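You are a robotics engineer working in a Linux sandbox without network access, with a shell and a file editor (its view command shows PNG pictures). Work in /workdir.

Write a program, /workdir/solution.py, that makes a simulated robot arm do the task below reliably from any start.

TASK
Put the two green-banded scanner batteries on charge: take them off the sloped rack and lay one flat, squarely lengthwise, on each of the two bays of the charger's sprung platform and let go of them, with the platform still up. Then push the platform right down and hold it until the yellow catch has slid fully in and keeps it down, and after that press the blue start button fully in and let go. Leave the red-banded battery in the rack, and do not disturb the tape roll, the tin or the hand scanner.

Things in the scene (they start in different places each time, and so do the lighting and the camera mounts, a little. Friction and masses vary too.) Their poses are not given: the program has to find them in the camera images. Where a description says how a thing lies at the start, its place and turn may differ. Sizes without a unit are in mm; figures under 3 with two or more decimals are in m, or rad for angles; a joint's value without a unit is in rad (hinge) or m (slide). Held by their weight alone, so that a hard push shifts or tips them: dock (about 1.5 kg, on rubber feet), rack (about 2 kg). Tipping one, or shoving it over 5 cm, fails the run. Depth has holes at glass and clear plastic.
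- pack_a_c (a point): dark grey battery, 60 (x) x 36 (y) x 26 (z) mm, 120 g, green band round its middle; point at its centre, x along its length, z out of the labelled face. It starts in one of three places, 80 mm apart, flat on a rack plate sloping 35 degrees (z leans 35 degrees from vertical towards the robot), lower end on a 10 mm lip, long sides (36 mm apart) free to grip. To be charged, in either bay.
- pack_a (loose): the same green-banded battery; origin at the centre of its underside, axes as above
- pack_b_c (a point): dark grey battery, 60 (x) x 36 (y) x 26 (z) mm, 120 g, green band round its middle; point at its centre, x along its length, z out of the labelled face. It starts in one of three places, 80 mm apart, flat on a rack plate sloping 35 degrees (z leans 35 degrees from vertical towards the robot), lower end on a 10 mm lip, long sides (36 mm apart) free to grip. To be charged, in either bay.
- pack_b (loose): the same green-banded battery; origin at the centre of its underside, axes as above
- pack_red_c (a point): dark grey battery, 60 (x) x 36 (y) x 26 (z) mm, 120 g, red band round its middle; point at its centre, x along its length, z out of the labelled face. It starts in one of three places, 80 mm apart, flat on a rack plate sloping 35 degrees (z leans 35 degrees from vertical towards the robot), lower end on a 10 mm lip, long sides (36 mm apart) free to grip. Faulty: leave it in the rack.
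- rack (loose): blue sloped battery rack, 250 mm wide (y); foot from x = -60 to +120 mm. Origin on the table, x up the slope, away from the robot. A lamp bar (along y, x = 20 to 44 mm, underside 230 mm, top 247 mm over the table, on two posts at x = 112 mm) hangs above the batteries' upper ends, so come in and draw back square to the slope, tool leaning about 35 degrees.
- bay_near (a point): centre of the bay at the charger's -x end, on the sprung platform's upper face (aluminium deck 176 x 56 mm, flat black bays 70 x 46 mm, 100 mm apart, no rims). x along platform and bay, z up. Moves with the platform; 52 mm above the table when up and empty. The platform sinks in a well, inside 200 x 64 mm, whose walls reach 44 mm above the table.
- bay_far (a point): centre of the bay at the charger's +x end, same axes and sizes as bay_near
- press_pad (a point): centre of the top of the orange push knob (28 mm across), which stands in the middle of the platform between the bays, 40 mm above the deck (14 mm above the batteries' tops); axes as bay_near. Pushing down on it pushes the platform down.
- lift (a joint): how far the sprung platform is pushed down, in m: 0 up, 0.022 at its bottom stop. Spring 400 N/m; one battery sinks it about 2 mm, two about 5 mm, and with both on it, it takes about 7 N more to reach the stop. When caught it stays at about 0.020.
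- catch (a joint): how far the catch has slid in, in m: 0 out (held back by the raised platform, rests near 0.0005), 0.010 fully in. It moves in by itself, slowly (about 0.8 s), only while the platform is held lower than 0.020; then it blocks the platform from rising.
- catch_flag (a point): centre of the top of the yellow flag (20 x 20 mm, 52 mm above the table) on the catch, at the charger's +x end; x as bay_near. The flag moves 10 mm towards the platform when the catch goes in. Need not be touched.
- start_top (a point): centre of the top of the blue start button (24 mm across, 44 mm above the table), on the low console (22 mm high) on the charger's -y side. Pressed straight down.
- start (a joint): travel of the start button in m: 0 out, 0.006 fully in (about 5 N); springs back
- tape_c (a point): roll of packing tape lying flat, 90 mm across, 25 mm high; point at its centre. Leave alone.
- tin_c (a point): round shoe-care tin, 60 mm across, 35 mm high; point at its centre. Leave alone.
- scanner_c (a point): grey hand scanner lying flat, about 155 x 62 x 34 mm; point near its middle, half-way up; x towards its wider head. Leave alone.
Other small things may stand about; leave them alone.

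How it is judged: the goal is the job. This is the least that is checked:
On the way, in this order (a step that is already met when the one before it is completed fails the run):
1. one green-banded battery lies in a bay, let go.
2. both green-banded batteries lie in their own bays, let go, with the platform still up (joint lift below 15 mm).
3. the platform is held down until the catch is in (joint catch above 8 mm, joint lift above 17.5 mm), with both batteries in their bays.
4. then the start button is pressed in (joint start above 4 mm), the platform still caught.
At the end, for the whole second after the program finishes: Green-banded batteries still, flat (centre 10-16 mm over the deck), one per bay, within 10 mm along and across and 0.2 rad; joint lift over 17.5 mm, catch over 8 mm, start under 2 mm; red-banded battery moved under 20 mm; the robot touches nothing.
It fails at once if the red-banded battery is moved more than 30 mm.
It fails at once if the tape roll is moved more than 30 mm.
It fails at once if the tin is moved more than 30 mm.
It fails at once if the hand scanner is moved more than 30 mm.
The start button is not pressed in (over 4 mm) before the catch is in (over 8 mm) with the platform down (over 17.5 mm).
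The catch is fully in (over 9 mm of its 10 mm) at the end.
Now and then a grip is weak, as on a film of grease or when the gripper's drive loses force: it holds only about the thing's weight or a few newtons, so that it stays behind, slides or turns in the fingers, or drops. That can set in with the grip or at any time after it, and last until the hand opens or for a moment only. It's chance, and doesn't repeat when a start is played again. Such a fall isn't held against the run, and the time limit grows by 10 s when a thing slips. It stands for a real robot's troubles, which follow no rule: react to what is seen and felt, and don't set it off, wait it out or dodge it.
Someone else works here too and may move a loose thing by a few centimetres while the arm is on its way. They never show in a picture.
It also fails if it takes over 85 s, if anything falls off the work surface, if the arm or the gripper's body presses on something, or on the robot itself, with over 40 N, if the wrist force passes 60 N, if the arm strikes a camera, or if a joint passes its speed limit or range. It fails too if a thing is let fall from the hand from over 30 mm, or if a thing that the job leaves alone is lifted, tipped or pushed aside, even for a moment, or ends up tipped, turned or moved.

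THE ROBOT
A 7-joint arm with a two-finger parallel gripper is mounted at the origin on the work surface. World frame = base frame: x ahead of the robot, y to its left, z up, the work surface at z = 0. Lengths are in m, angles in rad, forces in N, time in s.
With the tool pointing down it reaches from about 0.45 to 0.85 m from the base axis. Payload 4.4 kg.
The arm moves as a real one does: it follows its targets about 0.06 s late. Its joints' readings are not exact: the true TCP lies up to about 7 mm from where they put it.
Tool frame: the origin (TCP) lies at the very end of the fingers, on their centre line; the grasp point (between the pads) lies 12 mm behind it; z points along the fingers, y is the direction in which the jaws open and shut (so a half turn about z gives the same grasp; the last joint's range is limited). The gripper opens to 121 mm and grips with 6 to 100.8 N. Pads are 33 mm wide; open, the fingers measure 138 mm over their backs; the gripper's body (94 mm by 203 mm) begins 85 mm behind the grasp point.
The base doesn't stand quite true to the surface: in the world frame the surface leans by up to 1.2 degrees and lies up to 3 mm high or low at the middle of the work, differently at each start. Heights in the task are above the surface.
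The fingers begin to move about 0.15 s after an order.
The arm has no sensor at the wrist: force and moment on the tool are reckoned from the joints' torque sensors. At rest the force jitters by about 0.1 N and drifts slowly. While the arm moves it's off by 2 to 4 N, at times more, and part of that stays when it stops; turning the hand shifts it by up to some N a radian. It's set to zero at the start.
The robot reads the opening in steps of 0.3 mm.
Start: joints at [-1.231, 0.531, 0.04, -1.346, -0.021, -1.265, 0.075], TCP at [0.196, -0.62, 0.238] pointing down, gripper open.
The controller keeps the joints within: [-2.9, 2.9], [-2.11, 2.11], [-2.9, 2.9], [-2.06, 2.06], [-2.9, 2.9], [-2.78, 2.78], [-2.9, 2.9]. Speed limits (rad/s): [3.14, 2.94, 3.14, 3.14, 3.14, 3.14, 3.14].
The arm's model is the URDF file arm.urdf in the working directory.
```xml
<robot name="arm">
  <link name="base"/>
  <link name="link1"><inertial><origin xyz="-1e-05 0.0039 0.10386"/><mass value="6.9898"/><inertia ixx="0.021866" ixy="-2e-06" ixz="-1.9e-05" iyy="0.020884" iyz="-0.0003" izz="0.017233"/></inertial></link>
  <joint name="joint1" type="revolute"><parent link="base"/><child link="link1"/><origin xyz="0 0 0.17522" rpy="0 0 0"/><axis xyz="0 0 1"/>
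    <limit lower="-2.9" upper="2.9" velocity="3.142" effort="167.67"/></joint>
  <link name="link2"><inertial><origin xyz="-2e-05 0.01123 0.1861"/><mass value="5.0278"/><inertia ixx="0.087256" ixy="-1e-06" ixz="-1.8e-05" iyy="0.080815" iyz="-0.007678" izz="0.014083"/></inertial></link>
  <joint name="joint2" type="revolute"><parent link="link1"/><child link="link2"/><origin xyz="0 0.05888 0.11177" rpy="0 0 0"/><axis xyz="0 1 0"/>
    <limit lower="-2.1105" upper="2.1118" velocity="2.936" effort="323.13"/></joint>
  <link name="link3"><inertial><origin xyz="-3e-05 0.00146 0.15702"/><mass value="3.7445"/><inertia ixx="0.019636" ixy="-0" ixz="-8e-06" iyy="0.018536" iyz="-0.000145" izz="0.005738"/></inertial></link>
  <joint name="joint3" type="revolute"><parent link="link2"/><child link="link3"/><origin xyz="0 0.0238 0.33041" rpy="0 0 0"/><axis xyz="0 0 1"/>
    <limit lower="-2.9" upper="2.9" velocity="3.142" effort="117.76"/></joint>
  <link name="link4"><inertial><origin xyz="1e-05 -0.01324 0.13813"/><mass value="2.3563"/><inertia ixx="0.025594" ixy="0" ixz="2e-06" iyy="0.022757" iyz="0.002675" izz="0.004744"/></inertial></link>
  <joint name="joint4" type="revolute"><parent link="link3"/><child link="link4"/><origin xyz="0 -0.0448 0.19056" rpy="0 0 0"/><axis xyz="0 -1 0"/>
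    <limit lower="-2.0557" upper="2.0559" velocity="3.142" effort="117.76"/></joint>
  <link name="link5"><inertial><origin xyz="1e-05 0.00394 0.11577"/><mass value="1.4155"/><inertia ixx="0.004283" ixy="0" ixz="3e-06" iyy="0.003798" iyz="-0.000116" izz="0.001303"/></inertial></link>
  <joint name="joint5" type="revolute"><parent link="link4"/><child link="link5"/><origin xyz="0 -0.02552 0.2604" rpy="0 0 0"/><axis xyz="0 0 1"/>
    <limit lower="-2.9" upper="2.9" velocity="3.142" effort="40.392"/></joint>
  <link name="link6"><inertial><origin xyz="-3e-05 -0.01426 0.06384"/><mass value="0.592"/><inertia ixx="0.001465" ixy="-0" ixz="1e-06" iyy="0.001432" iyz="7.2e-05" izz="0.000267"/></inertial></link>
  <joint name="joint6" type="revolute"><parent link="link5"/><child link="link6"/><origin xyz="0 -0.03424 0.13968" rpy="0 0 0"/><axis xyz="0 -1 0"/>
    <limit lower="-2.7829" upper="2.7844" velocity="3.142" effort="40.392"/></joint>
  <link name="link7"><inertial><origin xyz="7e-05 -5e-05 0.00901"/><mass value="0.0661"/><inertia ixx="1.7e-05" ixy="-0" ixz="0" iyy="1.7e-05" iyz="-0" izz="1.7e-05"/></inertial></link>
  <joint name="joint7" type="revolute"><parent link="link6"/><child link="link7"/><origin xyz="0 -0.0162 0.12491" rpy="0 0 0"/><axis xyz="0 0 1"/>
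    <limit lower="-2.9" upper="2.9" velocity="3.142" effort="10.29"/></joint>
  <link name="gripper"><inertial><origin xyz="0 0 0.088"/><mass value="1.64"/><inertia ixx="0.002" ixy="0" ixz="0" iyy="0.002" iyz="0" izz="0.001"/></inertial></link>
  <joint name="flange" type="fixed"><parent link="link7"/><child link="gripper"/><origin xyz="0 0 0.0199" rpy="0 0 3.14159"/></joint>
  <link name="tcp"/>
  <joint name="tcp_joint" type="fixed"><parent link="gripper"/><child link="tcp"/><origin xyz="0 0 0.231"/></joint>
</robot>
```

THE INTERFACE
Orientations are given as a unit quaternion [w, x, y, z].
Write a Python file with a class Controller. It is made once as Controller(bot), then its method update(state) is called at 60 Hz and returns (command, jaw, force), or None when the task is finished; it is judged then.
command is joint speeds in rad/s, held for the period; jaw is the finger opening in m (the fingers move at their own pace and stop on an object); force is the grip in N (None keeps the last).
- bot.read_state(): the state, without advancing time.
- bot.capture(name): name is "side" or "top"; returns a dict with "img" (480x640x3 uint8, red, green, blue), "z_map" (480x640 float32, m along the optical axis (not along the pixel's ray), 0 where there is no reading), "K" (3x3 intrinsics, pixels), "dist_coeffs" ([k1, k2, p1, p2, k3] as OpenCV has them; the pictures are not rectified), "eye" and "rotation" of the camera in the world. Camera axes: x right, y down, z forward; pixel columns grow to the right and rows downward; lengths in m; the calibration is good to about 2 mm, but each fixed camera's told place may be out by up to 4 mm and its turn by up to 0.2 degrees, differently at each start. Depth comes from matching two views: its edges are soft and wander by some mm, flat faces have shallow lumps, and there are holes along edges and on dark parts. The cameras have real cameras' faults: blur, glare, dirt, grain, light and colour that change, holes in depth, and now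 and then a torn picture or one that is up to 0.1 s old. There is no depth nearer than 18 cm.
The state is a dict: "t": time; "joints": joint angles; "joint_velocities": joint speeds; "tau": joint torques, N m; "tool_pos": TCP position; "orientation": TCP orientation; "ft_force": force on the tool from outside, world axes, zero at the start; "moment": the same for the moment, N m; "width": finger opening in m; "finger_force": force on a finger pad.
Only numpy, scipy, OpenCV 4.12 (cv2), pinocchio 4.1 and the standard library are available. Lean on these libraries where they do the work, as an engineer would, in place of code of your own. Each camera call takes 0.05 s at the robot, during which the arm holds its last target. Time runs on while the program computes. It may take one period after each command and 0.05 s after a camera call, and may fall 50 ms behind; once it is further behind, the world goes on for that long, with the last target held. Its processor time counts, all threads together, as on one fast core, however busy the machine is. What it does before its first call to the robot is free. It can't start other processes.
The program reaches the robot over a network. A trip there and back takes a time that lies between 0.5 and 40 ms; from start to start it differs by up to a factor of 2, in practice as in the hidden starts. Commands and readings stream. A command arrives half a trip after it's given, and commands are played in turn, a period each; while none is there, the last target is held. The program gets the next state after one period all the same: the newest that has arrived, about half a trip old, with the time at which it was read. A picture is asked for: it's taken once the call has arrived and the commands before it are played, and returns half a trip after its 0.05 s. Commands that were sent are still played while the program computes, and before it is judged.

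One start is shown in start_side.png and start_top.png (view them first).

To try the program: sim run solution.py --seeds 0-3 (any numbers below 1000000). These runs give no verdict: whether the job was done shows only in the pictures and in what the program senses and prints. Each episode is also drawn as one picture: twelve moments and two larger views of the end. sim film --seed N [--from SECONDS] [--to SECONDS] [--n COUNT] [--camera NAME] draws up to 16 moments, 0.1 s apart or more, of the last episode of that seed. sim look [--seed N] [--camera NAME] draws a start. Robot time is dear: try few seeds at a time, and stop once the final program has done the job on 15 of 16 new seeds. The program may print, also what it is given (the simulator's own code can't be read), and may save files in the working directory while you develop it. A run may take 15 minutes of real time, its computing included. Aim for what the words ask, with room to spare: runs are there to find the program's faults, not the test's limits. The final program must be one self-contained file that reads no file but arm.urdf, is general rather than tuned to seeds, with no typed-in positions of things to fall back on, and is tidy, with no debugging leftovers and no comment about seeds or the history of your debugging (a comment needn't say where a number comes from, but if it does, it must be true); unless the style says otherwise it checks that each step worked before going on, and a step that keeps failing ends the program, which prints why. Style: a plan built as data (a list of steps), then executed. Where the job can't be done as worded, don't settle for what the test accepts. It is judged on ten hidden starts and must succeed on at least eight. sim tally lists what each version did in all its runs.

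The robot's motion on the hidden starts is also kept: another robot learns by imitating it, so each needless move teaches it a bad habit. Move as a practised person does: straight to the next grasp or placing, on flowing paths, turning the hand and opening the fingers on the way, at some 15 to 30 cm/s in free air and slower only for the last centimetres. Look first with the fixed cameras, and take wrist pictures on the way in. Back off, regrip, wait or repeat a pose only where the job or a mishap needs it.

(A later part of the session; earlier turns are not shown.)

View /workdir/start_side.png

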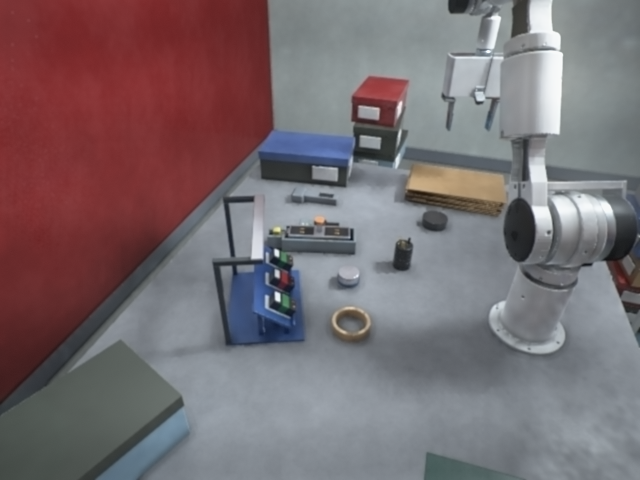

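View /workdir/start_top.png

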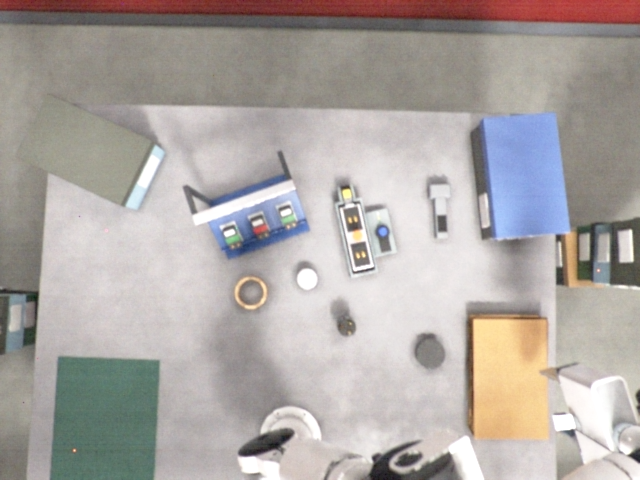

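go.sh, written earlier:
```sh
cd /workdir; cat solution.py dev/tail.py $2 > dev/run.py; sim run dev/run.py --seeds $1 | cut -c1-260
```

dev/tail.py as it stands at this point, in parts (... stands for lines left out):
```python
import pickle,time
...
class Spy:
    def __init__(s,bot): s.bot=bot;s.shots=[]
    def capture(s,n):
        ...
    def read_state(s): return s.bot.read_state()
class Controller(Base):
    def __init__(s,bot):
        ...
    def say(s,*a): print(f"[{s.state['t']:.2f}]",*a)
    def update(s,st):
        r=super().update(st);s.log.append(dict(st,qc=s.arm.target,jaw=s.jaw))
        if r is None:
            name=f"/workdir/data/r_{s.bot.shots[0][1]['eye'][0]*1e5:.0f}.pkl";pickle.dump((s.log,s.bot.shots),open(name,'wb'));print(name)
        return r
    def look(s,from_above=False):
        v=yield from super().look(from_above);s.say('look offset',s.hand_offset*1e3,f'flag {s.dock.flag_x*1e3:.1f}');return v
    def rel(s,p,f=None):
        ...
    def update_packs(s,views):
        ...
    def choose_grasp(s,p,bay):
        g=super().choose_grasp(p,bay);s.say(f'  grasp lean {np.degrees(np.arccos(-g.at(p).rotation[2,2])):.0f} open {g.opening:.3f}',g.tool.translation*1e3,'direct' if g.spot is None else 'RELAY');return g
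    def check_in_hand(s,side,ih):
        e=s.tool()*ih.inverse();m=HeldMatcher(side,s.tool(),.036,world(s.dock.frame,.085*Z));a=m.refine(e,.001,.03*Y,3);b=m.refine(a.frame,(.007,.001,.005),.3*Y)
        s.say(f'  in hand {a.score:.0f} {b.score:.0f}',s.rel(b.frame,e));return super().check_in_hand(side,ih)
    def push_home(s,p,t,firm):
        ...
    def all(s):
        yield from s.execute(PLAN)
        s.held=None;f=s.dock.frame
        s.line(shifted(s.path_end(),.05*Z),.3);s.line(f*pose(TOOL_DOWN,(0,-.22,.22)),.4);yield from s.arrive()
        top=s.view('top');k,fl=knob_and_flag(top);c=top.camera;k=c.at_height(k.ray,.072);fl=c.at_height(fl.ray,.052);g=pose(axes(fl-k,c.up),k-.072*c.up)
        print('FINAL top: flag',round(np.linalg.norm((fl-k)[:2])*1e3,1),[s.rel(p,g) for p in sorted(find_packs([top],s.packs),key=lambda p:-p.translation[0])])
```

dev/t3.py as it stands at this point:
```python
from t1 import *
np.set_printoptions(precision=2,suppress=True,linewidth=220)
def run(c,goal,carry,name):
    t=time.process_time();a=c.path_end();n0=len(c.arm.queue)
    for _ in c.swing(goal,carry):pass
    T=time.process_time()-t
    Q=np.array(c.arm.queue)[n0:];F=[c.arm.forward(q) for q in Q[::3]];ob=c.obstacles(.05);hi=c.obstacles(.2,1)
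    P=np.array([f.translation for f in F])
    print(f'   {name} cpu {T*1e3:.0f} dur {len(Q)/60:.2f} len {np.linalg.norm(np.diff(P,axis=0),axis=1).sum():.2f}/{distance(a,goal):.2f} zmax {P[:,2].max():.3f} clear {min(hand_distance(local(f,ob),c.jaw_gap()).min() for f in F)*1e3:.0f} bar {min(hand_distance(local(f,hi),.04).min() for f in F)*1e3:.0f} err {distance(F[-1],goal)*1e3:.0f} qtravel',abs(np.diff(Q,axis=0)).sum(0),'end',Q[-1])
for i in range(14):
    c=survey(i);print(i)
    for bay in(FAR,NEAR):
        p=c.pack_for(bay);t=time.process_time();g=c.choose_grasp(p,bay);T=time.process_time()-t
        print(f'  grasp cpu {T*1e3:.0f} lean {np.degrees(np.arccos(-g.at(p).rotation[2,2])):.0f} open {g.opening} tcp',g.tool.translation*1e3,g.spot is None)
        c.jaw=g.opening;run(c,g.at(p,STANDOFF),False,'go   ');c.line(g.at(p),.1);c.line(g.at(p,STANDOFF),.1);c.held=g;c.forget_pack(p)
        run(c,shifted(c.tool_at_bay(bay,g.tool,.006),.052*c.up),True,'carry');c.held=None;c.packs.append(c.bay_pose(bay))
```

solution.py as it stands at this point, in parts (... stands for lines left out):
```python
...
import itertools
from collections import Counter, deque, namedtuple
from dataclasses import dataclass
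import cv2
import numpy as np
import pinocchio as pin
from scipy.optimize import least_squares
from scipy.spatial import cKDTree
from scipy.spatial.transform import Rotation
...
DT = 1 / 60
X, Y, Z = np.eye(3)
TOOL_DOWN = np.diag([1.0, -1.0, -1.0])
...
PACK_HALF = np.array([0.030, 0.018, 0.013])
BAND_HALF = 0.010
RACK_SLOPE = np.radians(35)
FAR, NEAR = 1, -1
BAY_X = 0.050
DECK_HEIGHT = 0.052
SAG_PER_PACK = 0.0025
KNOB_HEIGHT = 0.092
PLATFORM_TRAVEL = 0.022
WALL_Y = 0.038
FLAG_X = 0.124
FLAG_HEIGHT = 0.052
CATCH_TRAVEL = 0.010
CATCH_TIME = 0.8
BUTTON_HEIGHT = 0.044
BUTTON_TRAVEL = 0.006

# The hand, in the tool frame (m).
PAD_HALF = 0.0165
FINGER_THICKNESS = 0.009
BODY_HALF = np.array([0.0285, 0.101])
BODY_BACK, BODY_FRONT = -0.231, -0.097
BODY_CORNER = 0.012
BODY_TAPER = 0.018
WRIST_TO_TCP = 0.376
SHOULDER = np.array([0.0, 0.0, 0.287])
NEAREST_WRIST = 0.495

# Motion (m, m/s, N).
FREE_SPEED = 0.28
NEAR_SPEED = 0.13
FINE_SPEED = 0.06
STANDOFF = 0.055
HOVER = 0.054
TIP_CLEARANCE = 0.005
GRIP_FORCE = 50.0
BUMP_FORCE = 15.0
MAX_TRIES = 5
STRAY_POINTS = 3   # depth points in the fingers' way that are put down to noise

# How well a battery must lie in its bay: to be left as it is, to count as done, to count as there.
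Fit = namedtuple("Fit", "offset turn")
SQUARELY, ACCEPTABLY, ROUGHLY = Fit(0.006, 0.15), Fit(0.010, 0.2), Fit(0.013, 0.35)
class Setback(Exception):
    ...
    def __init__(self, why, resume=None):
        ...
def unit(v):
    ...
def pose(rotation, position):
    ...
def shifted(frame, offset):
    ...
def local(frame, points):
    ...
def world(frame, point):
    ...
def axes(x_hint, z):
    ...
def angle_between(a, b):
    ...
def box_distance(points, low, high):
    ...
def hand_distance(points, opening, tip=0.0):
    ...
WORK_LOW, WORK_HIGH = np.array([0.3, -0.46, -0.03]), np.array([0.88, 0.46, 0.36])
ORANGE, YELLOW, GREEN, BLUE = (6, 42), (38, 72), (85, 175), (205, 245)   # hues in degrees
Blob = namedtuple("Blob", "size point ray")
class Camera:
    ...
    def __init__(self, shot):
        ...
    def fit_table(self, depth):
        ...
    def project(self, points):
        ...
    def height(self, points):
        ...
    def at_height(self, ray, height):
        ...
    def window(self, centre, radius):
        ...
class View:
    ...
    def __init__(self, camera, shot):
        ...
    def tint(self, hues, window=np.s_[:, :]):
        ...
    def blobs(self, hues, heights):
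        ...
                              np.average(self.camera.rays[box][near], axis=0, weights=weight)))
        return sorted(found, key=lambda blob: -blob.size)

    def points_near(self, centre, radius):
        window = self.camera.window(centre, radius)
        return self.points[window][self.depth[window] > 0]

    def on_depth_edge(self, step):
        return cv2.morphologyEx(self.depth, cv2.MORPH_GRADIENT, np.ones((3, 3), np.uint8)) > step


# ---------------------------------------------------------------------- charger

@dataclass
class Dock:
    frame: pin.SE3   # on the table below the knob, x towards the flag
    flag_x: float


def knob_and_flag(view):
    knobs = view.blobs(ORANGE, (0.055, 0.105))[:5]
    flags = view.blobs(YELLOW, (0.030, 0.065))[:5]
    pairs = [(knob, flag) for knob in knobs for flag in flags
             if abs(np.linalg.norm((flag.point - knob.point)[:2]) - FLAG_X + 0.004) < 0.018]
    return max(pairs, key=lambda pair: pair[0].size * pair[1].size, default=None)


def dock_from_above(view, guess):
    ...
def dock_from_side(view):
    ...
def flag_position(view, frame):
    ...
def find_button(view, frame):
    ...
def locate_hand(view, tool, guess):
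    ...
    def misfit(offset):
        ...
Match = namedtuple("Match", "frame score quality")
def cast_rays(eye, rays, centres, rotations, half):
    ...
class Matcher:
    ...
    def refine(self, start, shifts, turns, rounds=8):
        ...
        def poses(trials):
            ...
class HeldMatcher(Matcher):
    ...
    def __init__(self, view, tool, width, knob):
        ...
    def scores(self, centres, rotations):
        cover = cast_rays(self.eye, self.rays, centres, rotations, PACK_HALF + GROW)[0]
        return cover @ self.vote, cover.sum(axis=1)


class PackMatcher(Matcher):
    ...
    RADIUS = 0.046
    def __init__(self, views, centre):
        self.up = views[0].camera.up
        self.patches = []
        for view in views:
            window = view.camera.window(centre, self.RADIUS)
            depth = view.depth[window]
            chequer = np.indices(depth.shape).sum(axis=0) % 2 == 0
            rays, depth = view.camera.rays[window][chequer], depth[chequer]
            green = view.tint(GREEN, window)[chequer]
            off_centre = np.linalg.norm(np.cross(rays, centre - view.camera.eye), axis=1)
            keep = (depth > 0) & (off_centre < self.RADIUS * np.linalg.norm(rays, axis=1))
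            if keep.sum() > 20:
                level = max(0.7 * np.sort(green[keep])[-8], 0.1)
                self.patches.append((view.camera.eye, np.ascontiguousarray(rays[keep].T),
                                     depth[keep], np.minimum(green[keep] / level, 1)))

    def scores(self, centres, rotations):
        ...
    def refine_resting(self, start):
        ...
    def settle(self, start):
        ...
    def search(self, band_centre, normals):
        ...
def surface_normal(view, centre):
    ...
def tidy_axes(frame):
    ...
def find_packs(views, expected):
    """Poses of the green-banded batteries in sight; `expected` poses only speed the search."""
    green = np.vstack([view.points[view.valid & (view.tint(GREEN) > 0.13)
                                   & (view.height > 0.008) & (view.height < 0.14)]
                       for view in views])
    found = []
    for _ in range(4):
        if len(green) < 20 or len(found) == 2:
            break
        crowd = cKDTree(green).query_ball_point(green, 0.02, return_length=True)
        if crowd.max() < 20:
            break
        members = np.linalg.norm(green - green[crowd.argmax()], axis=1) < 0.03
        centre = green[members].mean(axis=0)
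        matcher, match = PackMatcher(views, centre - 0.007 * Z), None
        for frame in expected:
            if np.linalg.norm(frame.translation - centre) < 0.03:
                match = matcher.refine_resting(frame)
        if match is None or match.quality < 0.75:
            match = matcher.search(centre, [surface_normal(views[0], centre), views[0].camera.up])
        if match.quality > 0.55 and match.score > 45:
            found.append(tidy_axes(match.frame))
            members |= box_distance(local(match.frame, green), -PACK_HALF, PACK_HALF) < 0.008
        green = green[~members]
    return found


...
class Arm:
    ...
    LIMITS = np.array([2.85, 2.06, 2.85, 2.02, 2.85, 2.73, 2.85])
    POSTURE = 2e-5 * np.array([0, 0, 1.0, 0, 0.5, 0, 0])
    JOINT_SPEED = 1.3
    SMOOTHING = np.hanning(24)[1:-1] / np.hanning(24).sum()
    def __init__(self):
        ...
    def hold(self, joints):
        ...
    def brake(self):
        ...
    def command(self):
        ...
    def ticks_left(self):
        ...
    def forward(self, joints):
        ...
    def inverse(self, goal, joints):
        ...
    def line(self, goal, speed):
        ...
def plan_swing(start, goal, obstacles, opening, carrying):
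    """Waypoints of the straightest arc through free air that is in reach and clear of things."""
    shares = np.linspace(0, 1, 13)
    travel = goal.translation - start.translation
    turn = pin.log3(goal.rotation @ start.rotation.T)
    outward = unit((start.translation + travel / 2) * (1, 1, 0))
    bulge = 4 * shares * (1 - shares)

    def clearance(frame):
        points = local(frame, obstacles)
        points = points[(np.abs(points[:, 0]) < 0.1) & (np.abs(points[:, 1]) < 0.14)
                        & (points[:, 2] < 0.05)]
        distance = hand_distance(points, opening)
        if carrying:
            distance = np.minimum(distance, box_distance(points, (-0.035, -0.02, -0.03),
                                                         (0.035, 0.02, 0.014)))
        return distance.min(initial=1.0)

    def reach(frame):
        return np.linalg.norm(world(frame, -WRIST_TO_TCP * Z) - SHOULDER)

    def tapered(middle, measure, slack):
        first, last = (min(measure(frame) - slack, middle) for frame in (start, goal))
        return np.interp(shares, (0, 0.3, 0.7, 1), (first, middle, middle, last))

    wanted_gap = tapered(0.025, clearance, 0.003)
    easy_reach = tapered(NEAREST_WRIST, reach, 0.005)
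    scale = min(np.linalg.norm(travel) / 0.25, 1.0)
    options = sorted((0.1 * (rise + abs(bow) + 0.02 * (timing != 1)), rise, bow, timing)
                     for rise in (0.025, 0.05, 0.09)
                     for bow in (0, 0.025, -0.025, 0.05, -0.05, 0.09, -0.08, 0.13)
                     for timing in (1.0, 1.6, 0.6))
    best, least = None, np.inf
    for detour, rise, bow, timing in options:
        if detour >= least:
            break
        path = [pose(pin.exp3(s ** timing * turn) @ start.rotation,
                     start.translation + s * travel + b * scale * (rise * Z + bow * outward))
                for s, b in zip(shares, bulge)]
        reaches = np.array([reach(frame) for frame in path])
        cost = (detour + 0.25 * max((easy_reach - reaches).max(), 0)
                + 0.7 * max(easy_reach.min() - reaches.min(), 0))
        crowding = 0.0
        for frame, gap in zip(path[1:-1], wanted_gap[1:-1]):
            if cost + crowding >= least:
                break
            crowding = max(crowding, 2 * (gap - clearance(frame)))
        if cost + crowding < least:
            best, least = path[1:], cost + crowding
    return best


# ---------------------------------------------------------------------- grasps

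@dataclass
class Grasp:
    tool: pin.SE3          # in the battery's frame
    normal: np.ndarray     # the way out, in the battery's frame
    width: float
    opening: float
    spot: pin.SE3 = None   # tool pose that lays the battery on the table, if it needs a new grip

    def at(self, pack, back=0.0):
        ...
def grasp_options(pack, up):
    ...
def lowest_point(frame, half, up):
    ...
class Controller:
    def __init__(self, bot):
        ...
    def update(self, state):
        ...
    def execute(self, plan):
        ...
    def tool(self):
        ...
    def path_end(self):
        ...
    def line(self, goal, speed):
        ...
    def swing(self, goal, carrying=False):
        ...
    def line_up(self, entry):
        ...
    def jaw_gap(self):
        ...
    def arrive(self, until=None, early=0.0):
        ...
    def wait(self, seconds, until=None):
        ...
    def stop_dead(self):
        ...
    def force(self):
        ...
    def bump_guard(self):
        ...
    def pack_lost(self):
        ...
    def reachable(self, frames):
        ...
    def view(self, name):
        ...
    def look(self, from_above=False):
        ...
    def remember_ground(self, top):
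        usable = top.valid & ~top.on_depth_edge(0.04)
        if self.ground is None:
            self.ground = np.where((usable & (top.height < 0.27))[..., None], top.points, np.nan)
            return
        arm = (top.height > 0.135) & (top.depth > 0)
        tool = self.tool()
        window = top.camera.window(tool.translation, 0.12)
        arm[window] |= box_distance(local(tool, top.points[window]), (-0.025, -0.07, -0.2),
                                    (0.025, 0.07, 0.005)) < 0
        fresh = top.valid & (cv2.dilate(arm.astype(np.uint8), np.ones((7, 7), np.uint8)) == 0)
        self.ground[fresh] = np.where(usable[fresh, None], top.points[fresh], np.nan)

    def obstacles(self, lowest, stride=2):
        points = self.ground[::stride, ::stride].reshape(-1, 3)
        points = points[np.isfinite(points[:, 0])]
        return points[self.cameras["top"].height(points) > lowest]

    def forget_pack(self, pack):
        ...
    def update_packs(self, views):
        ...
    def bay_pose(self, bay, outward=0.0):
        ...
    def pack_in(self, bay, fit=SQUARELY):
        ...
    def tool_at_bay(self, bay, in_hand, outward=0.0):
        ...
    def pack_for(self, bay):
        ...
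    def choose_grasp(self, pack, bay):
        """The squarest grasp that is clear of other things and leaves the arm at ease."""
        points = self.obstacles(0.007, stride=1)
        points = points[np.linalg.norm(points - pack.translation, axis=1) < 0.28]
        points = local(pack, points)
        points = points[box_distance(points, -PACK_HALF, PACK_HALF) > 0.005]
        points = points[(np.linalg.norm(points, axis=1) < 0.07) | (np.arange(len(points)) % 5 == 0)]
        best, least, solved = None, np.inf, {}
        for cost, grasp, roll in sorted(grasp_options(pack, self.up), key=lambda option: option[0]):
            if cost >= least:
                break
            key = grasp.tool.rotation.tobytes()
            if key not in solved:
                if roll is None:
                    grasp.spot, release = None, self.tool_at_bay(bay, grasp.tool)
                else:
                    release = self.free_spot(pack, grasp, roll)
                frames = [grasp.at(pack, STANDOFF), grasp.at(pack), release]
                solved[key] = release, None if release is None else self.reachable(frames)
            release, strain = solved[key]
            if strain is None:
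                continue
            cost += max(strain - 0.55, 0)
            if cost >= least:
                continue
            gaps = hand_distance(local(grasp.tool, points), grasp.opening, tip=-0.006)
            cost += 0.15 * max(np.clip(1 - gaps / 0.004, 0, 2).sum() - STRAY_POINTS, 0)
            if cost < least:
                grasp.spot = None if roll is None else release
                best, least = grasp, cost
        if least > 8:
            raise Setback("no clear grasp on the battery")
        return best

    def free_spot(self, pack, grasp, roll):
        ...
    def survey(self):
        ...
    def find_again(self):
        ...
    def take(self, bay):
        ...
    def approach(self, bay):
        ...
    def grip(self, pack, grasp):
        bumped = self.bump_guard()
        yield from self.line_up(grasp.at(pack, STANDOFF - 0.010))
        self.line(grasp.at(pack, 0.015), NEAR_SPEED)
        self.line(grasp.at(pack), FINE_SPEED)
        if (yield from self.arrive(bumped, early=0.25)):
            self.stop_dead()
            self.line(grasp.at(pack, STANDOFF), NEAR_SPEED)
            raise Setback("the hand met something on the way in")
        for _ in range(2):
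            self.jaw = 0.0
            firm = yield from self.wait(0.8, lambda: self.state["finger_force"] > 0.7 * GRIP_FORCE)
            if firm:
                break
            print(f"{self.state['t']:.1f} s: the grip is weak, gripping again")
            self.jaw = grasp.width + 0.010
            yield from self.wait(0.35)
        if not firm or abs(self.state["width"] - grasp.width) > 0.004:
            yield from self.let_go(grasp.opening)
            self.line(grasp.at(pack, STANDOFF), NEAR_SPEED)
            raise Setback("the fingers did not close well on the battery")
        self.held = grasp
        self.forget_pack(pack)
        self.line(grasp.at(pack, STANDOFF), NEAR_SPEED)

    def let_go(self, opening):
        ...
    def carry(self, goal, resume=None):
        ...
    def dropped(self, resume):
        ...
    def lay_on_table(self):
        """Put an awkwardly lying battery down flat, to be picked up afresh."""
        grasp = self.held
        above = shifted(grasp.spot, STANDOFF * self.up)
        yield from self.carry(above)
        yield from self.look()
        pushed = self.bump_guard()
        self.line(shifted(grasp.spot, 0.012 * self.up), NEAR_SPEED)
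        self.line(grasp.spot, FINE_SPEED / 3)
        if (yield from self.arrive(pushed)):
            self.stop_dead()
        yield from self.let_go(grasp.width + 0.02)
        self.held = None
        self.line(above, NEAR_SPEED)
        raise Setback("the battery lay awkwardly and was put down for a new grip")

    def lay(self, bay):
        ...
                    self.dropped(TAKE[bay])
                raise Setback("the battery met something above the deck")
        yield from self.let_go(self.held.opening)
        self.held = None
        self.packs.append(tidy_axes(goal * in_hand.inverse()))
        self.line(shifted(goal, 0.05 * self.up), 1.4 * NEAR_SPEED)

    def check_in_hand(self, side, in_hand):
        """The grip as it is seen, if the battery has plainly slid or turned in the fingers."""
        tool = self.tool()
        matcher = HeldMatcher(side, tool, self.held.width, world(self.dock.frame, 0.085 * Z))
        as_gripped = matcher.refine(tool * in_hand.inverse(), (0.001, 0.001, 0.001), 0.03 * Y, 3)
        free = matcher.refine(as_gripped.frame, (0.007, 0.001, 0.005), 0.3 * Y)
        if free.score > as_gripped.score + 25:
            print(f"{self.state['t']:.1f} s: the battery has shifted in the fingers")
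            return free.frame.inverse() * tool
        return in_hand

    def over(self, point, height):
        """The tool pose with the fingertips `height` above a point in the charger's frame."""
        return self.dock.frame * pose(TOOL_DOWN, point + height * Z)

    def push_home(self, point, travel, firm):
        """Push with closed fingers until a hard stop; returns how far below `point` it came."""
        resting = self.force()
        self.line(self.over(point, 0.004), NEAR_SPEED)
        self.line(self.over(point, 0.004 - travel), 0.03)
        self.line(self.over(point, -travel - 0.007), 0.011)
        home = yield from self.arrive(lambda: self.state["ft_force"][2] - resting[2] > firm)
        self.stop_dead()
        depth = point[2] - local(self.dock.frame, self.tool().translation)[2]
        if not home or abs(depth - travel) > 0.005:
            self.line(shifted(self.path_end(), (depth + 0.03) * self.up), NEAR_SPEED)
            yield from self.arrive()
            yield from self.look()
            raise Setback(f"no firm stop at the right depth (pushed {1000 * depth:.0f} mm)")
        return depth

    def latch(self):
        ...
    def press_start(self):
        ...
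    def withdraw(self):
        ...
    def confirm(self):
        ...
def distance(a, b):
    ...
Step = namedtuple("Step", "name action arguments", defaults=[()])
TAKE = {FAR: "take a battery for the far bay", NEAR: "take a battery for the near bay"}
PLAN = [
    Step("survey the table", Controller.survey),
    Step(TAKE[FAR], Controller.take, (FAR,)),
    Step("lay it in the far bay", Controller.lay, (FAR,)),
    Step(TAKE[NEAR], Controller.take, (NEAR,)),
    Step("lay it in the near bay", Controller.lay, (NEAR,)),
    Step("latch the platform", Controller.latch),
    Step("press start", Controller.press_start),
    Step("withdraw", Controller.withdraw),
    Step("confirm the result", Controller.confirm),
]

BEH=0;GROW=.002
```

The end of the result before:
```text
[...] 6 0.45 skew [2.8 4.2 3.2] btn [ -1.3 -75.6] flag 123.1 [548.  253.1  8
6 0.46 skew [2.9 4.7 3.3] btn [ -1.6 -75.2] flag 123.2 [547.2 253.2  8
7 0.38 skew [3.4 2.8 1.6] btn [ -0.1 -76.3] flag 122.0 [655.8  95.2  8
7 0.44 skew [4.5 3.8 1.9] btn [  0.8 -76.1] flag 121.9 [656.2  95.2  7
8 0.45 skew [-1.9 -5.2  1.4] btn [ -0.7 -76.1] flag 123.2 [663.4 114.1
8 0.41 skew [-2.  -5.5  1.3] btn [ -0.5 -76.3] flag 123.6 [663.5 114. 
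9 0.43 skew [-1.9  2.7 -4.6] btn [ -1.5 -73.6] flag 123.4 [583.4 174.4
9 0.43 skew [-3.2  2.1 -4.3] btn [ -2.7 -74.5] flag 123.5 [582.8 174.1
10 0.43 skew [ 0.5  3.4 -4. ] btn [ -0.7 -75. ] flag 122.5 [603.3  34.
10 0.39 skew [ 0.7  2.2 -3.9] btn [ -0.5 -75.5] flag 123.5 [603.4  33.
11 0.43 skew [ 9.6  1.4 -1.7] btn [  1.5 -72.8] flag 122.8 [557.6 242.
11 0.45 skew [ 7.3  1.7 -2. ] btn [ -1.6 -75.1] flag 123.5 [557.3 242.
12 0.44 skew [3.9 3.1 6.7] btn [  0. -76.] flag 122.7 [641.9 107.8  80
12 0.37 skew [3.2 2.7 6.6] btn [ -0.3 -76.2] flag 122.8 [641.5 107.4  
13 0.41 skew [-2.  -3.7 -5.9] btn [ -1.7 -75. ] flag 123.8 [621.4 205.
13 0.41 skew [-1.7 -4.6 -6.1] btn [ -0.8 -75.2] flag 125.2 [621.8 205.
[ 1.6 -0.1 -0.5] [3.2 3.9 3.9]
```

```bash
cd /workdir; python3 - <<'E'
s=open('solution.py').read()
def rep(a,b):
    global s
    assert s.count(a)==1,(s.count(a),a)
    s=s.replace(a,b)
def between(a,b,new):
    global s
    i=s.index(a);j=s.index(b,i);s=s[:i]+new+s[j:]
rep("\nBEH=0;GROW=.002\n","");rep(" + BEH"," + 0.05");rep("PACK_HALF + GROW","PACK_HALF")
between('    def check_in_hand','    def over(self','''    def check_in_hand(self, side, in_hand):
        """The grip as it is seen: the battery may sit off-centre, or have slid or turned."""
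        tool = self.tool()
        expected = tool * in_hand.inverse()
        matcher = HeldMatcher(side, tool, self.held.width, world(self.dock.frame, 0.085 * Z))
        slid = matcher.refine(expected, (0.006, 0.001, 0.004), np.zeros(3))
        turned = matcher.refine(slid.frame, (0.005, 0.001, 0.005), 0.35 * Y)
        if turned.score > max(slid.score, 5) + 10:
            print(f"{self.state['t']:.1f} s: the battery has turned in the fingers")
            return turned.frame.inverse() * tool
        if slid.score < 5:
            return in_hand
        along, _, rise = local(expected, slid.frame.translation)
        return shifted(in_hand, -np.array([0.85 * along, 0, rise if rise < -0.005 else 0]))

''')
open('solution.py','w').write(s)
t=open('dev/tail.py').read()
a=t.index("        e=s.tool()*ih");b=t.index("    def push_home")
t=t[:a]+"        r=super().check_in_hand(side,ih);s.say('  in hand',s.rel(r.inverse(),ih.inverse()));return r\n"+t[b:]
t=t.replace("name=f\"/workdir/data/r_{s.bot.shots[0][1]['eye'][0]*1e5:.0f}.pkl\"","name=f\"/workdir/data/r_{s.bot.shots[0][1]['eye'][0]*1e5:.0f}.pkl\"")
t=t.replace("        s.held=None;f=s.dock.frame\n","        if QUICK: return\n        s.held=None;f=s.dock.frame\n")+"QUICK=False\n"
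open('dev/tail.py','w').write(t)
E
cat > dev/drop.py <<'E'
QUICK=True
B2=Controller
class Controller(B2):
    t0=None;when=None;done=False
    def update(s,st):
        if s.when is None and s.bot.shots:
            r=np.random.default_rng(int(s.bot.shots[0][1]['eye'][0]*1e6));s.when=r.uniform(*RANGE);s.which=r.integers(2);s.n=0;s.prev=None
        if s.when is not None and not s.done:
            if s.held is not None and s.prev is None:
                if s.n==s.which: s.t0=st['t']+s.when;print('DROP planned at',round(s.t0,2),round(s.when,2))
                s.n+=1
            s.prev=s.held
        opening=s.t0 is not None and s.t0<st['t']<s.t0+.25
        if s.t0 is not None and s.t0<st['t']<s.t0+.7 and st['width']>.036 and s.held: st=dict(st,width=.036)
        r=super().update(st)
        return (r[0],.046,r[2]) if r and opening else r
RANGE=(0.0,1.9)
E
time bash dev/go.sh 20-25 dev/drop.py | grep -v "look offset"
```

```text
seed 20: stopped at 8.05 s: the force at the wrist passed 60 N (8.05 s, 0.23 s of it while the program computed)
  peaks (forces smoothed over 0.04 s; joint_speed as a share of its limit): {'wrist_N': 73.51, 'joint_speed': 0.38}; upsets: ['dock was moved 26 mm at 1.9 s']
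  printed:
    [0.02]   grasp lean 30 open 0.066 [ 0.   0.  -6.6] direct
    [3.86]   packs ['[177.9 255.   78.1] rot[  7.9 -34.4  25.1] d1', '[211.9 184.   78.4] rot[  8.3 -34.3  26.3] d2']
    DROP planned at 5.44 0.5
    6.0 s, lay it in the far bay: the battery slipped out of the fingers
    [6.77]   packs ['[179.3 253.9  76.8] rot[  8.4 -34.   26.5] d1', '[89.3 79.6 12.1] rot[ 0.   0.3 30.9] d206']
    [6.77]   grasp lean 5 open 0.066 [ 0.   0.  -6.6] direct
    [7.60]   packs ['[177.1 256.1  78.7] rot[  7.8 -34.1  24.6] d4', '[88.2 80.3 10.7] rot[ 0.   0.3 29.4] d2']
    8.0 s, take a battery for the far bay: the hand met something on the way in
seed 21: ran (26.2 s, 0.26 s of it while the program computed)
  peaks (forces smoothed over 0.04 s; joint_speed as a share of its limit): {'wrist_N': 22.65, 'joint_speed': 0.43}
  printed:
    [0.02]   grasp lean 24 open 0.066 [ 0.   0.  -5.1] direct
    [3.84]   packs ['[ 20.1 316.7  75.8] rot[  4.1 -34.8  12.9] d1', '[ 39.1 237.5  76.1] rot[  4.5 -34.8  14.2] d1']
    DROP planned at 5.25 0.31
    5.8 s, lay it in the far bay: the battery slipped out of the fingers
    [6.58]   packs ['[ 21.9 319.6  77.1] rot[  4.4 -34.8  14. ] d2', '[-47.  231.   11.2] rot[-0.  -0.  31.2] d130']
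    [6.58]   grasp lean 1 open 0.066 [ 0.  0. -8.] direct
    [7.71]   packs ['[ 20.2 316.9  75.7] rot[  5.1 -34.7  16.3] d2', '[-47.2 227.   11.4] rot[-0.  -0.  34.1] d1']
    [10.79]   in hand [3.2 0.  0. ] rot[0. 0. 0.]
    [11.76]   grasp lean 29 open 0.066 [ 0.   0.  -6.6] direct
    [13.82]   packs ['[ 19.8 314.9  76.6] rot[  4.8 -34.8  15.3] d2', '[51.  -3.4 60.3] rot[ 0.  -0.  -5.2] d3']
    [17.10]   in hand [3.3 0.  0. ] rot[0. 0. 0.]
    [19.07]   packs ['[-52.2   0.1  60.3] rot[ 0.   0.  -0.4] d1', '[47.3 -0.7 60.7] rot[ 0.  -0.  -7.5] d3']
    [20.58]   push depth error 0.7
    [23.66]   push depth error 0.9
    [24.83]   packs ['[-50.8  -0.4  45.3] rot[-0.  -0.   0.5] d15', '[49.   0.2 46. ] rot[ 0.  -0.  -0.7] d15']
    Batteries on charge after 24.8 s.
    /workdir/data/r_48791.pkl
seed 22: ran (36.43 s, 0.48 s of it while the program computed)
  peaks (forces smoothed over 0.04 s; joint_speed as a share of its limit): {'wrist_N': 21.57, 'joint_speed': 0.45}
  printed:
    [0.01]   grasp lean 25 open 0.066 [ 0.   0.  -5.1] direct
    [3.97]   packs ['[ 79.8 431.8  75.8] rot[  4.2 -34.8  13.2] d0', '[ 96.5 353.   77.6] rot[  4.  -34.8  12.6] d1']
    [7.30]   in hand [3.7 0.  0. ] rot[0. 0. 0.]
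    [8.28]   grasp lean 25 open 0.066 [ 0.   0.  -5.1] direct
    [10.71]   packs ['[ 78.3 431.2  75.6] rot[  4.8 -34.8  15.2] d1', '[50.2  0.3 61.4] rot[ 0.  -0.  -0.4] d2']
    DROP planned at 13.58 1.78
    14.2 s, lay it in the near bay: the battery slipped out of the fingers
    [14.68]   packs ['[51.3  1.8 62.3] rot[ 0.  -0.1  0. ] d3', '[-41.5 117.8  14.7] rot[-83.7  27.  -33.8] d154']
    [14.68]   grasp lean 32 open 0.090 [0.  3.5 0. ] RELAY
    [15.74]   packs ['[-40.4 116.5  16.4] rot[ 82.8 -29.9 -32. ] d2', '[49.1  1.8 61. ] rot[ 0.  -0.1  0.5] d3']
    [15.74]   grasp lean 39 open 0.090 [ 0.  -3.5  0. ] RELAY
    20.6 s, take a battery for the near bay: the battery lay awkwardly and was put down for a new grip
    [21.78]   packs ['[ 77.6 146.1  11.2] rot[  0.1  -0.1 -39. ] d155', '[49.1  1.8 61. ] rot[ 0.  -0.1  0.5] UNSEEN']
    [21.78]   grasp lean 0 open 0.066 [ 0.  0. -8.] direct
    [24.23]   packs ['[49.1  0.5 60.9] rot[ 0.  -0.1 -1.5] d1', '[ 81.9 143.   10.1] rot[  0.1  -0.1 -43.3] d3']
    [27.27]   in hand [-0.8  0.   0. ] rot[0. 0. 0.]
    [29.23]   packs ['[48.4 -0.1 60.1] rot[-0.  -0.  -8.5] d1', '[-52.2  -0.1  57.6] rot[-0.  -0.  -0.5] d3']
    [30.75]   push depth error 0.6
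    [33.85]   push depth error 0.8
    [35.04]   packs ['[-52.6   1.1  43.7] rot[-0.  -0.  -3.9] d14', '[50.1  1.1 45.2] rot[-0.   0.  -1.4] d15']
    Batteries on charge after 35.0 s.
    /workdir/data/r_44981.pkl
seed 23: ran (25.75 s, 0.37 s of it while the program computed)
  peaks (forces smoothed over 0.04 s; joint_speed as a share of its limit): {'wrist_N': 22.95, 'joint_speed': 0.43}; upsets: ['dock was moved 27 mm at 2.0 s']
  printed:
    [0.02]   grasp lean 20 open 0.066 [ 0.   0.  -3.7] direct
    [3.83]   packs ['[-17.3 341.   77.4] rot[  5.9 -34.7  18.8] d1', '[ 36.8 191.1  78.1] rot[  6.5 -34.6  20.6] d1']
    DROP planned at 5.71 0.8
    6.3 s, lay it in the far bay: the battery slipped out of the fingers
    [6.92]   packs ['[-11.8 340.2  77.5] rot[  5.6 -34.8  18. ] d1', '[ 61.9 100.7  13. ] rot[-0.  -0.1 -3.2] d258']
    [6.92]   grasp lean 1 open 0.054 [ 0.  0. -8.] direct
    [8.15]   packs ['[ -8.9 336.9  77.9] rot[  7.5 -34.6  24. ] d4', '[ 60.8 100.9  14.5] rot[-0.  -0.1 -5.6] d2']
    [10.70]   in hand [-0.  0.  0.] rot[0. 0. 0.]
    [11.68]   grasp lean 25 open 0.066 [ 0.   0.  -5.1] direct
    [13.74]   packs ['[-13.4 337.   77.5] rot[  8.7 -34.3  27.6] d2', '[50.7  1.7 60. ] rot[ 0.   0.  -0.7] d3']
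    [17.05]   in hand [ 2.  0. -0.] rot[0. 0. 0.]
    [19.01]   packs ['[-50.6  -0.5  59. ] rot[-0.   0.  -0.5] d1', '[50.  -0.4 58.7] rot[-0.  -0.  -1.1] d2']
    [20.31]   push depth error -1.6
    [23.16]   push depth error -1.4
    [24.32]   packs ['[-48.8  -2.3  44.9] rot[0.  0.  0.6] d14', '[51.7  1.6 46.7] rot[0.  0.  6.8] d12']
    Batteries on charge after 24.3 s.
    /workdir/data/r_44835.pkl
seed 24: ran (34.93 s, 0.33 s of it while the program computed)
  peaks (forces smoothed over 0.04 s; joint_speed as a share of its limit): {'wrist_N': 27.51, 'joint_speed': 0.47}; upsets: ['dock was moved 35 mm at 2.0 s']
  printed:
    [0.02]   grasp lean 21 open 0.066 [ 0.   0.  -3.7] direct
    [3.82]   packs ['[126.1 395.8  75. ] rot[  0.8 -35.    2.4] d1', '[128.5 235.1  76. ] rot[  1.  -35.    3.3] d1']
    DROP planned at 6.1 1.19
    6.7 s, lay it in the far bay: the battery slipped out of the fingers
    [7.14]   packs ['[123.2 397.4  77.6] rot[  1.3 -34.8   3.2] d1', '[56.6 97.6 14.8] rot[-82.5  16.9 -15. ] d313']
    [7.14]   grasp lean 28 open 0.090 [0.  3.5 0. ] RELAY
    [8.14]   packs ['[122.8 400.8  76.9] rot[  1.5 -34.8   3.7] d3', '[57.4 99.6 15.6] rot[-83.9  13.3 -13. ] d2']
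    12.6 s, take a battery for the far bay: the battery lay awkwardly and was put down for a new grip
    [13.77]   packs ['[122.5 406.5  75.5] rot[  1.1 -35.    3.6] d5', '[211.2  88.2  13.6] rot[ -0.    0.  -26.2] d332']
    [13.77]   grasp lean 1 open 0.066 [ 0.  0. -8.] direct
    [16.11]   packs ['[125.7 404.7  75.7] rot[  0.8 -35.    2.6] d1', '[212.   87.8  13.6] rot[ -0.   -0.  -28.2] d2']
    [18.82]   in hand [0.6 0.  0. ] rot[0. 0. 0.]
    [19.80]   grasp lean 31 open 0.066 [ 0.   0.  -6.6] direct
    [22.23]   packs ['[126.6 404.2  75.1] rot[  0.3 -35.    1.1] d1', '[50.6  1.3 61.3] rot[-0.   0.   0.3] d2']
    [25.98]   in hand [0. 0. 0.] rot[0. 0. 0.]
    [27.94]   packs ['[-49.7   0.5  57.9] rot[0.  0.  4.7] d2', '[50.   0.7 57. ] rot[-0.  -0.   1.1] d5']
    [29.38]   push depth error -0.0
    [32.40]   push depth error 0.5
    [33.58]   packs ['[-49.2   0.1  45.2] rot[-0.  -0.  -0.2] d13', '[49.1  1.5 44.4] rot[ 0.  -0.   1.4] d13']
    Batteries on charge after 33.6 s.
    /workdir/data/r_44165.pkl
seed 25: ran (28.42 s, 0.23 s of it while the program computed)
  peaks (forces smoothed over 0.04 s; joint_speed as a share of its limit): {'wrist_N': 21.2, 'joint_speed': 0.44}
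  printed:
    [0.02]   grasp lean 19 open 0.066 [ 0.   0.  -3.7] direct
    [3.86]   packs ['[-38.  444.7  78. ] rot[  7.7 -34.4  24.3] d1', '[ -5.9 370.1  77.5] rot[  7.1 -34.5  22.5] d2']
    [7.24]   in hand [3. 0. 0.] rot[0. 0. 0.]
    [8.21]   grasp lean 19 open 0.066 [ 0.   0.  -3.7] direct
    [10.67]   packs ['[-45.5 442.4  78.1] rot[  7.5 -34.5  23.8] d1', '[55.5  2.3 61.8] rot[ 0.  -0.  -1.5] d4']
    DROP planned at 13.15 1.41
    13.7 s, lay it in the near bay: the battery slipped out of the fingers
    [14.47]   packs ['[56.6  3.2 60.4] rot[-0.1  0.2  7.6] d1', '[-44.5 106.   10.9] rot[ 0.1  0.2 90.8] d153']
    [14.47]   grasp lean 1 open 0.066 [ 0.  0. -8.] direct
    [16.30]   packs ['[56.4  1.6 60.3] rot[-0.1  0.2 -2.6] d2', '[-43.7 106.2  10.8] rot[ 0.1  0.2 88.9] d1']
    [19.67]   in hand [1. 0. 0.] rot[0. 0. 0.]
    [21.62]   packs ['[-48.1  -0.9  57.7] rot[ 0.   0.  -1.9] d3', '[55.   3.6 57. ] rot[ 0.  -0.   4.4] d3']
    [22.96]   push depth error -1.0
    [25.87]   push depth error -0.9
    [27.05]   packs ['[-46.8  -1.   43.9] rot[-0.  -0.   0.7] d14', '[53.3  1.2 43.5] rot[-0.  -0.   9.3] d14']
    Batteries on charge after 27.1 s.
    /workdir/data/r_46137.pkl
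seed 20 drawn, picture: /workdir/pics/film_34_20.png
seed 21 drawn, picture: /workdir/pics/film_34_21.png
seed 22 drawn, picture: /workdir/pics/film_34_22.png
seed 23 drawn, picture: /workdir/pics/film_34_23.png
seed 24 drawn, picture: /workdir/pics/film_34_24.png
seed 25 drawn, picture: /workdir/pics/film_34_25.png
6 run

real	3m37.817s
user	0m0.109s
sys	0m0.036s
```

```bash
cd /workdir; sim film --seed 20 --from 6.6 --to 8.05 --n 6 --camera side
```

View /workdir/pics/film_34_20.png

```text
picture: /workdir/pics/part_2_20.png
```

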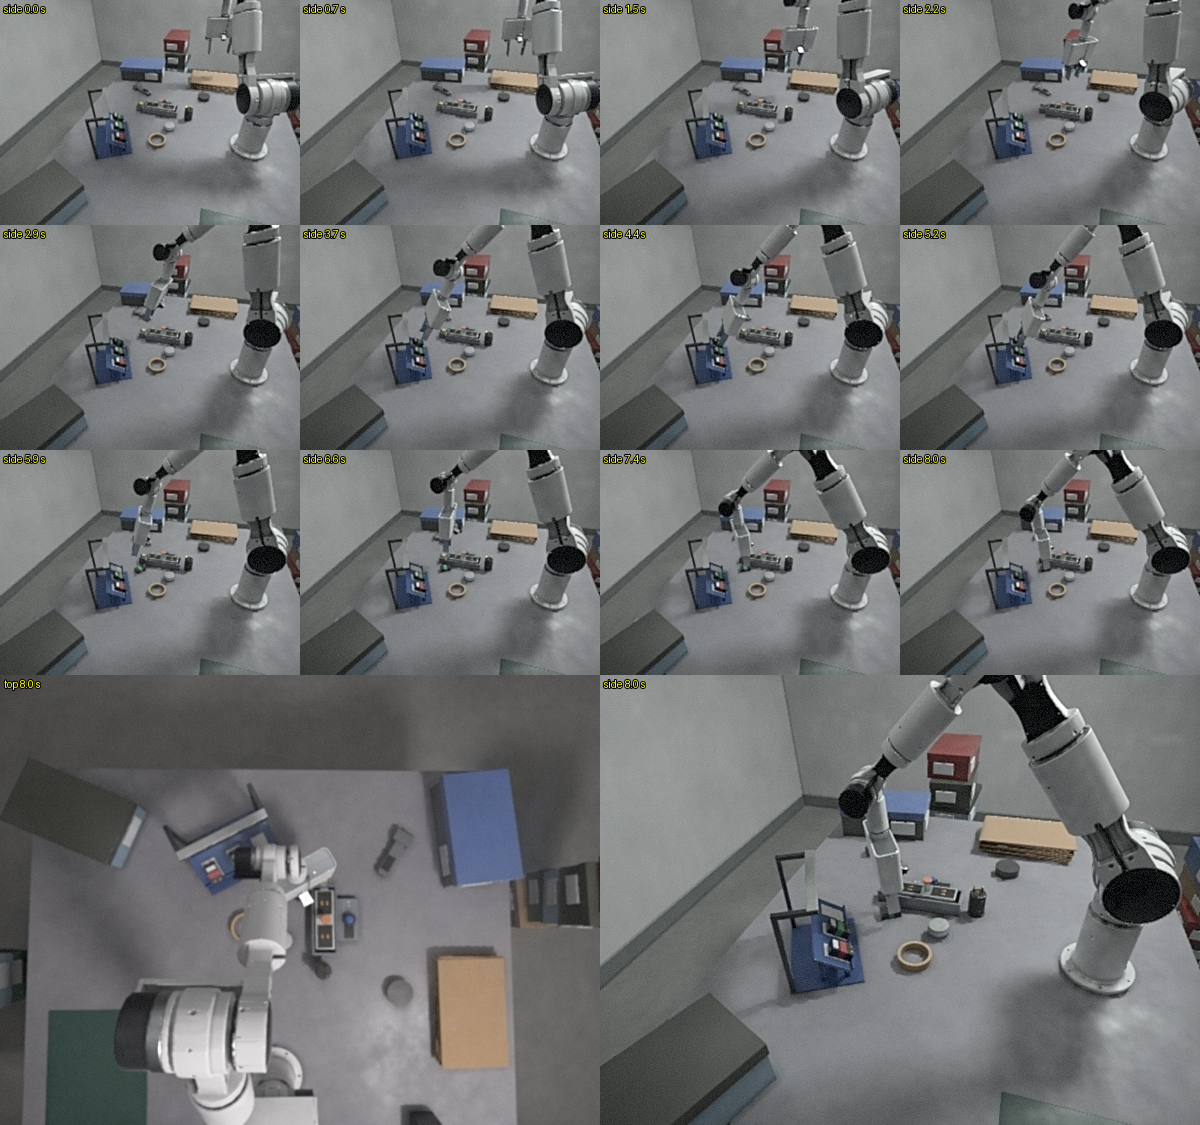

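```bash
cd /workdir; python3 - <<'E'
s=open('solution.py').read()
def rep(a,b):
    global s
    assert s.count(a)==1,(s.count(a),a)
    s=s.replace(a,b)
def between(a,b,new):
    global s
    i=s.index(a);j=s.index(b,i);s=s[:i]+new+s[j:]
between('    def on_depth_edge','\n\n# ----','''    def behind_an_edge(self):
        """Pixels just beyond a high step, whose depth may hang in mid-air."""
        block = np.ones((3, 3), np.uint8)
        depth = np.where(self.depth > 0, self.depth, cv2.dilate(self.depth, block))
        nearest, farthest = cv2.erode(depth, block), cv2.dilate(depth, block)
        return (farthest - nearest > 0.06) & (depth - nearest > 0.012)
''')
rep("~top.on_depth_edge(0.04)","~top.behind_an_edge()")
rep('''def knob_and_flag(view):''','''def dock_surface():
    """Points on top of the well's walls, the catch's housing and the knob, in the charger's frame."""
    x, y = np.mgrid[-0.106:0.15:0.004, -WALL_Y:WALL_Y + 0.001:0.004].reshape(2, -1)
    wall = (x < 0.107) & ((np.abs(x) > 0.099) | (np.abs(y) > 0.031))
    catch = (x > 0.107) & (np.abs(y) < 0.023)
    knob = np.hypot(x, y) < 0.015
    height = np.select([wall, catch, knob], [WALL_HEIGHT, WALL_HEIGHT, KNOB_HEIGHT])
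    return np.column_stack([x, y, height])[height > 0]


DOCK_SURFACE = dock_surface()


def knob_and_flag(view):''')
rep("WALL_Y = 0.038\n","WALL_Y = 0.038\nWALL_HEIGHT = 0.044\n")
rep('''        points = points[np.isfinite(points[:, 0])]
''','''        charger = DOCK_SURFACE @ self.dock.frame.rotation.T + self.dock.frame.translation
        points = np.vstack([points[np.isfinite(points[:, 0])], charger])
''')
between('''            gaps = hand_distance(local(grasp.tool''','''        return best

    def free_spot''','''            gaps = hand_distance(local(grasp.tool, points), grasp.opening, tip=-0.007)
            cost += 0.15 * max(np.clip(1 - gaps / 0.005, 0, 3).sum() - STRAY_POINTS, 0)
            if cost < least:
                grasp.spot = None if roll is None else release
                best, least = grasp, cost
        if least > 8:
            raise Setback("no clear grasp on the battery")
        others = points[box_distance(points, -PACK_HALF, PACK_HALF) > 0.011]
        gaps = hand_distance(local(best.tool, others), best.opening, tip=-0.013)
        best.tight = (gaps < 0.008).sum() > STRAY_POINTS
''')
rep('''if it needs a new grip
''','''if it needs a new grip
    tight: bool = False    # little room around the fingers
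''')
rep('''        self.line(grasp.at(pack, 0.015), NEAR_SPEED)
        self.line(grasp.at(pack), FINE_SPEED)
''','''        self.line(grasp.at(pack, 0.015), CREEP_SPEED if grasp.tight else NEAR_SPEED)
        self.line(grasp.at(pack), CREEP_SPEED if grasp.tight else FINE_SPEED)
''')
rep("FINE_SPEED / 3","CREEP_SPEED");rep("FINE_SPEED = 0.06\n","FINE_SPEED = 0.06\nCREEP_SPEED = 0.02\n")
rep("BUMP_FORCE = 15.0","BUMP_FORCE = 11.0")
rep("chequer = np.indices(depth.shape).sum(axis=0) % 2 == 0","chequer = np.indices(depth.shape).sum(axis=0) % len(views) == 0")
rep("match.score > 45","match.score > 60")
rep("        points = points[(np.linalg.norm(points, axis=1) < 0.07) |","        points = points[(np.linalg.norm(points, axis=1) < 0.08) |")
open('solution.py','w').write(s)
t=open('dev/tail.py').read().replace("'direct' if g.spot is None else 'RELAY'","'direct' if g.spot is None else 'RELAY','TIGHT'*int(g.tight)");open('dev/tail.py','w').write(t)
t=open('dev/t3.py').read().replace("g.spot is None)","g.spot is None,g.tight)");open('dev/t3.py','w').write(t)
E
export OMP_NUM_THREADS=1; python3 dev/t3.py > /tmp/o; grep grasp /tmp/o; grep -v grasp /tmp/o | awk 'NF>5{print $1,$7,$9,$11,$13}' | paste - - - -
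```

```text
  grasp cpu 46 lean 29 open 0.066 tcp [ 0.    0.   -6.56] True False
  grasp cpu 36 lean 34 open 0.066 tcp [ 0.  0. -8.] True False
  grasp cpu 33 lean 30 open 0.066 tcp [ 0.    0.   -6.56] True False
  grasp cpu 43 lean 30 open 0.066 tcp [ 0.    0.   -6.56] True False
  grasp cpu 60 lean 26 open 0.066 tcp [ 0.    0.   -5.13] True False
  grasp cpu 48 lean 26 open 0.066 tcp [ 0.    0.   -5.13] True False
  grasp cpu 37 lean 31 open 0.066 tcp [ 0.    0.   -6.56] True False
  grasp cpu 41 lean 31 open 0.066 tcp [ 0.    0.   -6.56] True False
  grasp cpu 51 lean 25 open 0.066 tcp [ 0.    0.   -5.13] True False
  grasp cpu 37 lean 35 open 0.066 tcp [ 0.  0. -8.] True False
  grasp cpu 30 lean 34 open 0.066 tcp [ 0.  0. -8.] True False
  grasp cpu 30 lean 34 open 0.066 tcp [ 0.  0. -8.] True False
  grasp cpu 43 lean 21 open 0.066 tcp [ 0.    0.   -3.73] True False
  grasp cpu 60 lean 21 open 0.066 tcp [ 0.    0.   -3.73] True False
  grasp cpu 48 lean 29 open 0.066 tcp [ 0.    0.   -6.56] True False
  grasp cpu 42 lean 29 open 0.066 tcp [ 0.    0.   -6.56] True False
  grasp cpu 43 lean 30 open 0.066 tcp [ 0.    0.   -6.56] True False
  grasp cpu 39 lean 30 open 0.066 tcp [ 0.    0.   -6.56] True False
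  grasp cpu 58 lean 24 open 0.066 tcp [ 0.    0.   -5.13] True False
  grasp cpu 62 lean 19 open 0.066 tcp [ 0.    0.   -3.73] True False
  grasp cpu 60 lean 24 open 0.066 tcp [ 0.    0.   -5.13] True False
  grasp cpu 65 lean 19 open 0.066 tcp [ 0.    0.   -3.73] True False
  grasp cpu 53 lean 25 open 0.066 tcp [ 0.    0.   -5.13] True False
  grasp cpu 44 lean 30 open 0.066 tcp [ 0.    0.   -6.56] True False
  grasp cpu 48 lean 31 open 0.066 tcp [ 0.    0.   -6.56] True False
  grasp cpu 41 lean 31 open 0.066 tcp [ 0.    0.   -6.56] True False
  grasp cpu 45 lean 29 open 0.066 tcp [ 0.    0.   -6.56] True False
  grasp cpu 32 lean 34 open 0.066 tcp [ 0.  0. -8.] True False
go 0.81/0.81 0.238 37 83	carry 0.21/0.21 0.130 30 83	go 0.36/0.36 0.133 32 92	carry 0.42/0.41 0.157 26 92
go 0.95/0.93 0.238 37 86	carry 0.38/0.39 0.137 32 86	go 0.45/0.46 0.138 31 86	carry 0.45/0.45 0.138 28 86
go 0.80/0.80 0.238 40 77	carry 0.30/0.30 0.140 36 71	go 0.37/0.37 0.141 37 69	carry 0.40/0.39 0.163 28 72
go 0.93/0.92 0.238 37 82	carry 0.36/0.36 0.136 31 61	go 0.44/0.44 0.138 30 58	carry 0.42/0.43 0.137 29 79
go 0.81/0.81 0.238 36 79	carry 0.24/0.24 0.138 35 45	go 0.39/0.40 0.139 35 41	carry 0.41/0.41 0.137 27 88
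go 0.86/0.86 0.238 39 90	carry 0.31/0.31 0.134 31 90	go 0.46/0.46 0.134 30 93	carry 0.45/0.46 0.133 28 94
go 0.96/0.93 0.238 37 67	carry 0.34/0.34 0.146 35 55	go 0.41/0.42 0.145 34 53	carry 0.39/0.39 0.144 31 68
go 0.84/0.84 0.238 39 88	carry 0.24/0.24 0.141 35 86	go 0.38/0.39 0.142 36 85	carry 0.41/0.40 0.166 28 87
go 0.86/0.86 0.238 39 89	carry 0.20/0.20 0.131 36 88	go 0.25/0.25 0.136 38 83	carry 0.33/0.32 0.160 26 83
go 0.89/0.87 0.238 39 81	carry 0.37/0.37 0.131 36 79	go 0.44/0.45 0.132 37 71	carry 0.46/0.46 0.132 27 73
go 0.76/0.76 0.238 35 78	carry 0.22/0.22 0.132 29 33	go 0.29/0.30 0.137 26 24	carry 0.27/0.27 0.138 31 70
go 0.97/0.93 0.238 34 51	carry 0.47/0.47 0.161 31 31	go 0.54/0.54 0.135 20 16	carry 0.50/0.51 0.133 32 63
go 0.85/0.84 0.238 35 86	carry 0.24/0.23 0.140 30 86	go 0.31/0.31 0.141 38 86	carry 0.35/0.33 0.164 28 86
go 0.94/0.92 0.238 34 66	carry 0.33/0.32 0.135 27 24	go 0.42/0.40 0.135 24 22	carry 0.39/0.39 0.134 29 86
```

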